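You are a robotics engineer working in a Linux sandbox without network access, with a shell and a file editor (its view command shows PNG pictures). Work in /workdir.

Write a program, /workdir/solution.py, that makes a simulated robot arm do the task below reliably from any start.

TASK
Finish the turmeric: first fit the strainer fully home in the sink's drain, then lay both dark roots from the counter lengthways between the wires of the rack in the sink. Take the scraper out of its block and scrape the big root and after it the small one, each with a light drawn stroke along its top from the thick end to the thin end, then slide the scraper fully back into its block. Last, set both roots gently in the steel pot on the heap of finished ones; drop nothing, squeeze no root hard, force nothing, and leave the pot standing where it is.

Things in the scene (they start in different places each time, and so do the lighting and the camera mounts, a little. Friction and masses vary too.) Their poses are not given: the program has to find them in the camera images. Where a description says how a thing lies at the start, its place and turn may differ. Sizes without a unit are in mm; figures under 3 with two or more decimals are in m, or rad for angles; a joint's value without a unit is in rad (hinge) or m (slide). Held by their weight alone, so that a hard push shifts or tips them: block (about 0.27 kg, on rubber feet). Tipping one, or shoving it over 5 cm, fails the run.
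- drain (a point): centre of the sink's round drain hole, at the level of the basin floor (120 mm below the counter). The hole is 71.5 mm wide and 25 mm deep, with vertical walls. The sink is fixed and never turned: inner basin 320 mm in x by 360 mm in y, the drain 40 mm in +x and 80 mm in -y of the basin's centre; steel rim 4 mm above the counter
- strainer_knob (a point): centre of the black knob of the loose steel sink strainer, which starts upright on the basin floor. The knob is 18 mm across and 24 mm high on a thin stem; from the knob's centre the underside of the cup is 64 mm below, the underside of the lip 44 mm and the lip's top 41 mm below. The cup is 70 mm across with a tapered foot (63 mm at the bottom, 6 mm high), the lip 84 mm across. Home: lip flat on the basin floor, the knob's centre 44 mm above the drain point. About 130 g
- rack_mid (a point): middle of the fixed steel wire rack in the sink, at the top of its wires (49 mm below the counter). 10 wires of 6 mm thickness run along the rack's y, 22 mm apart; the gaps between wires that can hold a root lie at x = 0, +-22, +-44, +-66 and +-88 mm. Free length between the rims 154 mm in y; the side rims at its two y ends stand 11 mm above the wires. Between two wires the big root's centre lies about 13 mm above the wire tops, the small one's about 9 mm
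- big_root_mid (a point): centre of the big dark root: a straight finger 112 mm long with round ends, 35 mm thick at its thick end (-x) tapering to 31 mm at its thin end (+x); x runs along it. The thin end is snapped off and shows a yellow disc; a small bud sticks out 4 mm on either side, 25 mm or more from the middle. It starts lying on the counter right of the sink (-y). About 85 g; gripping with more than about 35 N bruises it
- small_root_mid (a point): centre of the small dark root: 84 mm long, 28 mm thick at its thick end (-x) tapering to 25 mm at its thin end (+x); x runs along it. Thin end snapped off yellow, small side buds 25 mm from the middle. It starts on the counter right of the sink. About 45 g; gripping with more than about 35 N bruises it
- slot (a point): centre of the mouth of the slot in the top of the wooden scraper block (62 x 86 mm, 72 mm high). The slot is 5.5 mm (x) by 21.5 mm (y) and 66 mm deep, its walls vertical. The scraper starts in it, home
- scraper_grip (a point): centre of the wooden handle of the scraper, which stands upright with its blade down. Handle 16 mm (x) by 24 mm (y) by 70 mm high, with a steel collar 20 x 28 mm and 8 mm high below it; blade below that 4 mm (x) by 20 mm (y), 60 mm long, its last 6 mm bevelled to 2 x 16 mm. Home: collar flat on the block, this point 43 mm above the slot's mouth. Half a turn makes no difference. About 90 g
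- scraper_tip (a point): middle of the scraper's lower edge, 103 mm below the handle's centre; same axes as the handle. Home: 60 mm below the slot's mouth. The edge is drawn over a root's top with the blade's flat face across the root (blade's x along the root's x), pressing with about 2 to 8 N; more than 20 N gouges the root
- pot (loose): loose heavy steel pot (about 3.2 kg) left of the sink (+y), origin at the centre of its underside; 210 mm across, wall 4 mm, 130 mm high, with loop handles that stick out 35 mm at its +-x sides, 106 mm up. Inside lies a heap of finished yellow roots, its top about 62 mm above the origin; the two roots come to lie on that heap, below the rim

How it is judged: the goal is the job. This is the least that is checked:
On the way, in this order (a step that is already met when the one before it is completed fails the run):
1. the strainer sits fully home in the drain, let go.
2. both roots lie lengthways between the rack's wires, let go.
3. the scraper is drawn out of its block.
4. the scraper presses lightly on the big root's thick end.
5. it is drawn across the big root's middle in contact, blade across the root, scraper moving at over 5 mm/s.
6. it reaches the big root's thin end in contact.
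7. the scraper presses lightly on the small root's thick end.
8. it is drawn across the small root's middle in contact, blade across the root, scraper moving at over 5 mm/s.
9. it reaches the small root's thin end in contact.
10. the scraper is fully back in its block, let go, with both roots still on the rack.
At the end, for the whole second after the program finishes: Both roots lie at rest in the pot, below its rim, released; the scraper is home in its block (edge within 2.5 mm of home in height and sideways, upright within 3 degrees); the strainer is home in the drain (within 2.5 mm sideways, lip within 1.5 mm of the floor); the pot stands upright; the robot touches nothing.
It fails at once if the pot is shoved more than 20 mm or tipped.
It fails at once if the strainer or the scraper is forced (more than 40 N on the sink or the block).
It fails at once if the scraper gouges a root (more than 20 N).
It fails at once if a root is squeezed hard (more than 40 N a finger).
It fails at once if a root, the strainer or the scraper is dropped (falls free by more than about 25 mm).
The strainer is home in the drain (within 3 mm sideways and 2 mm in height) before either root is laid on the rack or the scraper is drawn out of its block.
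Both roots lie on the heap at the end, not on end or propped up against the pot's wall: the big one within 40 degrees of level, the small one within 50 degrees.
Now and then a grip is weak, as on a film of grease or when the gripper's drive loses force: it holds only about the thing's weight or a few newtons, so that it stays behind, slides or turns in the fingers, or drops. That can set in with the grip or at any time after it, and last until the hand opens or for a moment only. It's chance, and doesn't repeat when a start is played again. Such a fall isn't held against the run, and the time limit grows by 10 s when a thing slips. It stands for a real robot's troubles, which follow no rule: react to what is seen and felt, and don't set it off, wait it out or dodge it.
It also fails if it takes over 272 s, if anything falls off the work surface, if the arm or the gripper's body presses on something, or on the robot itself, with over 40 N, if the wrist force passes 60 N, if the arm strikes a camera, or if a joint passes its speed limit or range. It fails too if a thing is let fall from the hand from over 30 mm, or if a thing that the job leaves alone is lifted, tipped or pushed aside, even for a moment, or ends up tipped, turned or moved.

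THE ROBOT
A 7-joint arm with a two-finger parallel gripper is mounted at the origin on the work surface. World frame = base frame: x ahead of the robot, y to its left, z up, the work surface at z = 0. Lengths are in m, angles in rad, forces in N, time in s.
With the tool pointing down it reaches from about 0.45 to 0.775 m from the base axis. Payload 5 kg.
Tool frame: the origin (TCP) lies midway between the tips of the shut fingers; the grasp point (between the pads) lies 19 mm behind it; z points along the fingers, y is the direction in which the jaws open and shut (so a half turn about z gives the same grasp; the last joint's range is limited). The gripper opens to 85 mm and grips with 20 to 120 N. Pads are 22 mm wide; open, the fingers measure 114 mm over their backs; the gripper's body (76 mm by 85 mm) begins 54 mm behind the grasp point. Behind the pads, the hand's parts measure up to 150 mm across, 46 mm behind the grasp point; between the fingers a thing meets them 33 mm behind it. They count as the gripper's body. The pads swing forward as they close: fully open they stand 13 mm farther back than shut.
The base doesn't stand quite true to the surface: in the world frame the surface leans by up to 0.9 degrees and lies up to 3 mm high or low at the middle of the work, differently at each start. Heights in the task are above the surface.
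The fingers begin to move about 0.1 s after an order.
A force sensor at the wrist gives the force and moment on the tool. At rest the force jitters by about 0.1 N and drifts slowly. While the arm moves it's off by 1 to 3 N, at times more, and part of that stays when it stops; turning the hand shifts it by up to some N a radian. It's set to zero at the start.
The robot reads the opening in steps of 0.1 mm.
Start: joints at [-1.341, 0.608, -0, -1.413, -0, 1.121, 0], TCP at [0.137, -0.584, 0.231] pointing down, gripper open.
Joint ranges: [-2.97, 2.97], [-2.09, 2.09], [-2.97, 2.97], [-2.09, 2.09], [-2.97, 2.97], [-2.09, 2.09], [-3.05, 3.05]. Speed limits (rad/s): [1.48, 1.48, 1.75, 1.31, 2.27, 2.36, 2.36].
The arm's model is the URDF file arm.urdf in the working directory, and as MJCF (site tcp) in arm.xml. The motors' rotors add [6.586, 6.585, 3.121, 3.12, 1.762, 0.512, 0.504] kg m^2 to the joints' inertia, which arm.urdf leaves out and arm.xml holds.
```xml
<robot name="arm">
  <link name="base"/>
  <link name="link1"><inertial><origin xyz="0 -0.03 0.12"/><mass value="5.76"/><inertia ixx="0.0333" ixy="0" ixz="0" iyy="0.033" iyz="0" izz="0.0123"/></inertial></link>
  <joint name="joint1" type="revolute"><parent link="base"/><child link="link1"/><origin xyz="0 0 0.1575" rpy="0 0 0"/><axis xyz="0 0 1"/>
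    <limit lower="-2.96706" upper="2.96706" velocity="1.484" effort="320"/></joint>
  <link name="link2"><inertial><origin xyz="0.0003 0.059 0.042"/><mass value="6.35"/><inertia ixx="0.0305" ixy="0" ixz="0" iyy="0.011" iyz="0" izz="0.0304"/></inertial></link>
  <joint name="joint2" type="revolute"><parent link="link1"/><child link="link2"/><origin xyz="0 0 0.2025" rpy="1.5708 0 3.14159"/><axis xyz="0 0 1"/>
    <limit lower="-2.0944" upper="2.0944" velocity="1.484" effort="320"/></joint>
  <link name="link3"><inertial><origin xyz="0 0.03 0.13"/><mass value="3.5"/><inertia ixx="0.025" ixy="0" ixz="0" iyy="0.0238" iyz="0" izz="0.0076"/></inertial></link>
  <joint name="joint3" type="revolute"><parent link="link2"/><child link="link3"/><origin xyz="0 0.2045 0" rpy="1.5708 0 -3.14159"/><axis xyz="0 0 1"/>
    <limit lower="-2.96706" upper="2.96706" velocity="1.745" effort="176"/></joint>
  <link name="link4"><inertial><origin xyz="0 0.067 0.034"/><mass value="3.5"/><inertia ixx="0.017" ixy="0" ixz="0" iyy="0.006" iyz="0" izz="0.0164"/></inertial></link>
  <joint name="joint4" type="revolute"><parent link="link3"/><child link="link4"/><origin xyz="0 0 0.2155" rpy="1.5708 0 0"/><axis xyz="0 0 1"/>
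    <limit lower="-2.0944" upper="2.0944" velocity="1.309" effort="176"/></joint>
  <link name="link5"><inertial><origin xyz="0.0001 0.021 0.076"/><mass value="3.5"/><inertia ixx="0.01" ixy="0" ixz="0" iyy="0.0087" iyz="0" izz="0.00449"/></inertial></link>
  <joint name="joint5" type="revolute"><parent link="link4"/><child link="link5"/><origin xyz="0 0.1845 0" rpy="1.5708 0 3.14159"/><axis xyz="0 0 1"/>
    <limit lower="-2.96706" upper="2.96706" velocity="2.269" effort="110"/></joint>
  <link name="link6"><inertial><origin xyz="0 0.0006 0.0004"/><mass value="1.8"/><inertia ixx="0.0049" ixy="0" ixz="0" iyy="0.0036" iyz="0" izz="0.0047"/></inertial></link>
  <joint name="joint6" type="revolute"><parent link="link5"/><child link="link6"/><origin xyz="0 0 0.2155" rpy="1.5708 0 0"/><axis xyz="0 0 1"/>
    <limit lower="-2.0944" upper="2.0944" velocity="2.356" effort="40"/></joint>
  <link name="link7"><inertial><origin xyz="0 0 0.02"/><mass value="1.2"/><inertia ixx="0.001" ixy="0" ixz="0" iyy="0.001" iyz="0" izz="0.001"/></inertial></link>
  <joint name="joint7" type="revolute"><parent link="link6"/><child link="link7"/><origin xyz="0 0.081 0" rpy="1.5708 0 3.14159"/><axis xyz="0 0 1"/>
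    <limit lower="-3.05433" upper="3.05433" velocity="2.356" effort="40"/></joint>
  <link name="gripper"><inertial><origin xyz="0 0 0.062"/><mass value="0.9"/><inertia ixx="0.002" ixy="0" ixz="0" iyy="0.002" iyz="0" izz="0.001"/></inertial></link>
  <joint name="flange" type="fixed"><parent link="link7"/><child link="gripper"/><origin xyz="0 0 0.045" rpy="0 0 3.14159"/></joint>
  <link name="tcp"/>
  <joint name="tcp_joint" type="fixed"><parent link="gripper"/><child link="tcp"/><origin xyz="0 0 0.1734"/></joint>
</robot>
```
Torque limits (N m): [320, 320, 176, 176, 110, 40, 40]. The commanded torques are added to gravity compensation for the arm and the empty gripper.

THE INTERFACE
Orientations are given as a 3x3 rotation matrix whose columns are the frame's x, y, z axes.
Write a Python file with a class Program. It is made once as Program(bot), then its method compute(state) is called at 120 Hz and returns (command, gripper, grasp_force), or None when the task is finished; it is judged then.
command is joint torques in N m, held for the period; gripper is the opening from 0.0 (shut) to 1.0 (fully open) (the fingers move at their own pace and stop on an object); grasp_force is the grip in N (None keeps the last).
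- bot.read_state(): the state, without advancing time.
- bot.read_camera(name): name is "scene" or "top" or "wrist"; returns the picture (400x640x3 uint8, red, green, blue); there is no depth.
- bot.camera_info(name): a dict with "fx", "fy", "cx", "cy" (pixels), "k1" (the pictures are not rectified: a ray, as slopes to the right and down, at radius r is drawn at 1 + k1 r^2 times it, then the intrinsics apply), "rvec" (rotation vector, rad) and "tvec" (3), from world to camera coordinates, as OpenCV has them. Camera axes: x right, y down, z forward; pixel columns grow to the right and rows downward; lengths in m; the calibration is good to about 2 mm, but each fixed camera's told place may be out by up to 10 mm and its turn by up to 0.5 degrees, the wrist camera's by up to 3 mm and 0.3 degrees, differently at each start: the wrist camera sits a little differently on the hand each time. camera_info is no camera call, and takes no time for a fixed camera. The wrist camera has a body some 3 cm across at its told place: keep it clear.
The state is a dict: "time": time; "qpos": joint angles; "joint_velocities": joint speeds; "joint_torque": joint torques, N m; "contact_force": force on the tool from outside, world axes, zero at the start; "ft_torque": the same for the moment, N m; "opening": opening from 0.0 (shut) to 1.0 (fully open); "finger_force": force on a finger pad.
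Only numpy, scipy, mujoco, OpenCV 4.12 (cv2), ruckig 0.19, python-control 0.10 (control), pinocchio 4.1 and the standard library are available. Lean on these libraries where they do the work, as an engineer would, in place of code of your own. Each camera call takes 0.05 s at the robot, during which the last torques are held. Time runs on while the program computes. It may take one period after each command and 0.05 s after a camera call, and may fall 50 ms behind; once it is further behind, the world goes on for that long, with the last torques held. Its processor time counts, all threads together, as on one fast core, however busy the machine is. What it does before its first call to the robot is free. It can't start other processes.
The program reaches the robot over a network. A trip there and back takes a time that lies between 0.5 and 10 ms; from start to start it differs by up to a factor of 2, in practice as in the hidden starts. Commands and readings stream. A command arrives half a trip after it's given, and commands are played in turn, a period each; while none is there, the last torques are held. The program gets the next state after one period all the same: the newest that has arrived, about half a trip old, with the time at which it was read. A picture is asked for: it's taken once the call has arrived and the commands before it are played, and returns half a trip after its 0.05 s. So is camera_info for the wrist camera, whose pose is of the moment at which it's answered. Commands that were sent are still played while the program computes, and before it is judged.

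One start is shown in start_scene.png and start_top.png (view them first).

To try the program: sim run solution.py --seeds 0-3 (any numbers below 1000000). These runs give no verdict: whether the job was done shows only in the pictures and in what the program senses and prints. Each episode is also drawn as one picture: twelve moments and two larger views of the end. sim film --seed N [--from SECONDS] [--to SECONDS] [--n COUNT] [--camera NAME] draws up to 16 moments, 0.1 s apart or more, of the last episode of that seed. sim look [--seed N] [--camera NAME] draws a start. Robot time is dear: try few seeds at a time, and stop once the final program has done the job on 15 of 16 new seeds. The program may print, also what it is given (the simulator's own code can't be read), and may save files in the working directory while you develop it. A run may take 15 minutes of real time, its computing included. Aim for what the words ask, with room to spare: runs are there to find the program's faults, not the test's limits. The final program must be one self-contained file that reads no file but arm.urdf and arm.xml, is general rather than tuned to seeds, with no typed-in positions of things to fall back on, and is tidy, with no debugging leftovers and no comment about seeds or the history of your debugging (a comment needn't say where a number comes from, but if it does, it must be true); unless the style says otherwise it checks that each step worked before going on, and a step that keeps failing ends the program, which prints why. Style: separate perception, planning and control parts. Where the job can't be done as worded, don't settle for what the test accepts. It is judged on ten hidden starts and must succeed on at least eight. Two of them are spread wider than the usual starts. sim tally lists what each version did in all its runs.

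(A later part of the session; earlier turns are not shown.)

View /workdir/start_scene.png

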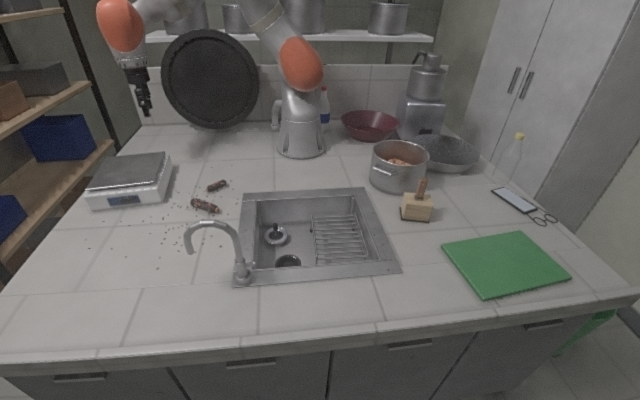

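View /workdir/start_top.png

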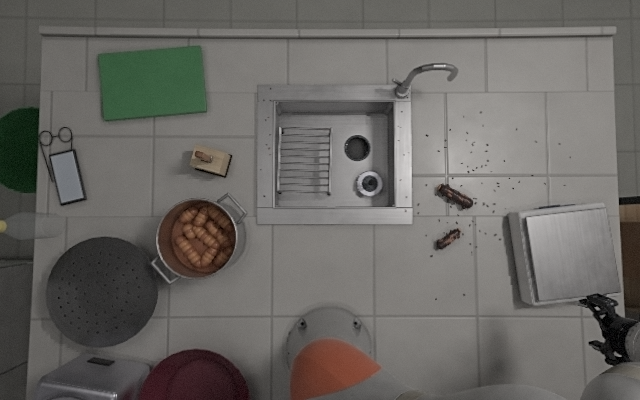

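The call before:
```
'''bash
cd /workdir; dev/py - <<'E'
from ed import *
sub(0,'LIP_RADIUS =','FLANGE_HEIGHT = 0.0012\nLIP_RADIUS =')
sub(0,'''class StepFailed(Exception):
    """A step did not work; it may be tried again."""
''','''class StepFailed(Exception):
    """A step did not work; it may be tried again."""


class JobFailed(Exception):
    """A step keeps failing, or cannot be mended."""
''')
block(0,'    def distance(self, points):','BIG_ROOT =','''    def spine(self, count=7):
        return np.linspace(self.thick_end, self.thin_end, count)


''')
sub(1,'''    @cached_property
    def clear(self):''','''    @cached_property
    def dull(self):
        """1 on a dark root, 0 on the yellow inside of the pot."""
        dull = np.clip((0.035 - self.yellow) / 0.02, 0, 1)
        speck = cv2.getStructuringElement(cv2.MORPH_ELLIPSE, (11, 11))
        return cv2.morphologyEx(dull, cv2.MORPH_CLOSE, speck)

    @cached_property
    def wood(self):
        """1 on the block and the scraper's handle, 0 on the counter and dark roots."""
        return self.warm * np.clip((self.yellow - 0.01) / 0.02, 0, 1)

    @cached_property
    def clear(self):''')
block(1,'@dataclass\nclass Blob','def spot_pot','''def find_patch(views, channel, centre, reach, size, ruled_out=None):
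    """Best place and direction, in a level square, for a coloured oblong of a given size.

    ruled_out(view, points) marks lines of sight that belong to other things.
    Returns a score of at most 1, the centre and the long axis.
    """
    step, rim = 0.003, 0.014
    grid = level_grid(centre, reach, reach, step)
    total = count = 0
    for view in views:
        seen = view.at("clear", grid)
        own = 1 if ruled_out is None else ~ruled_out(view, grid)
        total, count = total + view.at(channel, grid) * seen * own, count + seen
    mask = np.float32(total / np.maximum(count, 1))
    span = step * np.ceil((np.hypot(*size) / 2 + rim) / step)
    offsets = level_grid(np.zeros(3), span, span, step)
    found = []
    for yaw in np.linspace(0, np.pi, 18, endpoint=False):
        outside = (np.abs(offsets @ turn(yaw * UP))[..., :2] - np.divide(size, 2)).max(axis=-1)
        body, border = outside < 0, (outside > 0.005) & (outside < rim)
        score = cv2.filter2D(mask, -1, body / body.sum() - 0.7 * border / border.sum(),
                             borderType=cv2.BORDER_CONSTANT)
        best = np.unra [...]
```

View /workdir/dev/m.png

```text
[[349.0, 154.0], [198.0, 266.0], [195.0, 162.0], [445.0, 172.0], [457.0, 237.0]] 0.9348147 0.65461886 0.9249857 0.20294904708862305
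[[347.0, 157.0], [184.0, 239.0], [214.0, 168.0], [450.0, 168.0], [462.0, 230.0]] 0.8995077 0.65695137 0.9406687 0.17633581161499023
[[359.0, 152.0], [185.0, 213.0], [228.0, 148.0], [454.0, 184.0], [450.0, 144.0]] 0.9170068 0.6607945 0.93438584 0.16945743560791016
[[353.0, 155.0], [156.0, 174.0], [226.0, 143.0], [476.0, 196.0], [444.0, 187.0]] 0.9199316 0.62815213 0.9103632 0.16805505752563477
[[345.0, 153.0], [142.0, 198.0], [200.0, 142.0], [420.0, 146.0], [439.0, 216.0]] 0.9209401 0.6450716 0.9176016 0.17086362838745117
[[348.0, 156.0], [170.0, 230.0], [200.0, 161.0], [432.0, 207.0], [478.0, 172.0]] 0.82688123 0.53858364 0.83717436 0.16925454139709473
   q 0.7    q 0.62 0.8720677 [ 0.5288 -0.3567  0.0166] [ 0.0036 -0.9995 -0.032 ] 0.04122863 -7.960754e-05
   q 0.78    q 0.83 0.884024 [ 0.336  -0.3842  0.0162] [ 0.5632 -0.8263 -0.0033] 0.040716425 -0.00015591702
   q 0.86    q 0.83 0.8840456 [ 0.5245  0.0824 -0.0403] [ 0.0723  0.9951 -0.0676] 0.05155097 0.007224354
   q 0.84    q 0.83 0.89306074 [ 0.5243  0.0825 -0.0401] [ 0.0592  0.9971 -0.0481] 0.0546398 0.007294412
   q 0.77    q 0.75 0.9419417 [ 0.6119  0.0785 -0.0367] [-0.0648 -0.9978  0.0141] 0.07667817 0.0060790326
   q 0.83    q 0.74 0.7923579 [0.2584 0.343  0.0818] [-0.7259 -0.6832  0.0796] 0.09958181 0.06573384
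   q 0.84    q 0.64 0.80198693 [0.2581 0.3427 0.0809] [-0.7456 -0.6661  0.0194] 0.0815989 0.06755404
   q 0.8    q 0.62 0.57952297 [0.3052 0.3045 0.0745] [0.2862 0.9381 0.1951] 0.08432016 0.031964697
   q 0.58 14 (array([ 0.0002,  0.    , -0.0057]), array([-0.9879,  0.    ,  0.1549])) 0.047260284423828125
   q 0.65 15 (array([-0.0002,  0.    , -0.0038]), array([-0.991 ,  0.    ,  0.1335])) 0.04797697067260742
   q 0.76 16 (array([-0.0013,  0.    , -0.0021]), array([-1.    ,  0.    , -0.0015])) 0.046422481536865234
   q 0.84 41 (array([-0.0031,  0.    , -0.0002]), array([-0.9612,  0.    , -0.2759])) 0.04955625534057617
   q 0.74 21 (array([ 0.001 ,  0.    , -0.0082]), array([1.    , 0.    , 0.0004])) 0.046500205993652344
   q 0.84 22 (array([ 0.0005,  0.    , -0.0072]), array([0.9999, 0.    , 0.0148])) 0.04882931709289551
   q 0.84 23 (array([ 0.0015,  0.    , -0.0087]), array([1.    , 0.    , 0.0086])) 0.04739236831665039
   q 0.73 46 (array([-0.0073,  0.    , -0.0078]), array([ 0.9856,  0.    , -0.1692])) 0.05020403861999512
   q 0.78    q 0.47 [0.5692 0.3616 0.0682] None
[0.0014 0.005 ]
30 True [0.0007 0.0006 0.0895] 0.005151608563533787
31 True [-0.0035  0.0006  0.0941] 0.00329758592990245
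33 True [-0.002   0.0006  0.0942] 0.0017333474049299018
34 True [-0.0015  0.0006  0.0942] 0.0012656579283408988
35 True [-0.002   0.0006  0.0942] 0.0017333474049299018
36 True [-0.002   0.0006  0.0942] 0.0017333474049299018
37 True [0.001  0.0006 0.0897] 0.005003239518475017
   q 1.0 [ 0.6107 -0.0899 -0.1195]
   q 0.88 [-0.0002 -0.0007  0.0254]
   q 0.81 [-0.     -0.0003  0.0273]
   q 0.89 [-0.0002 -0.0003  0.0261]
```

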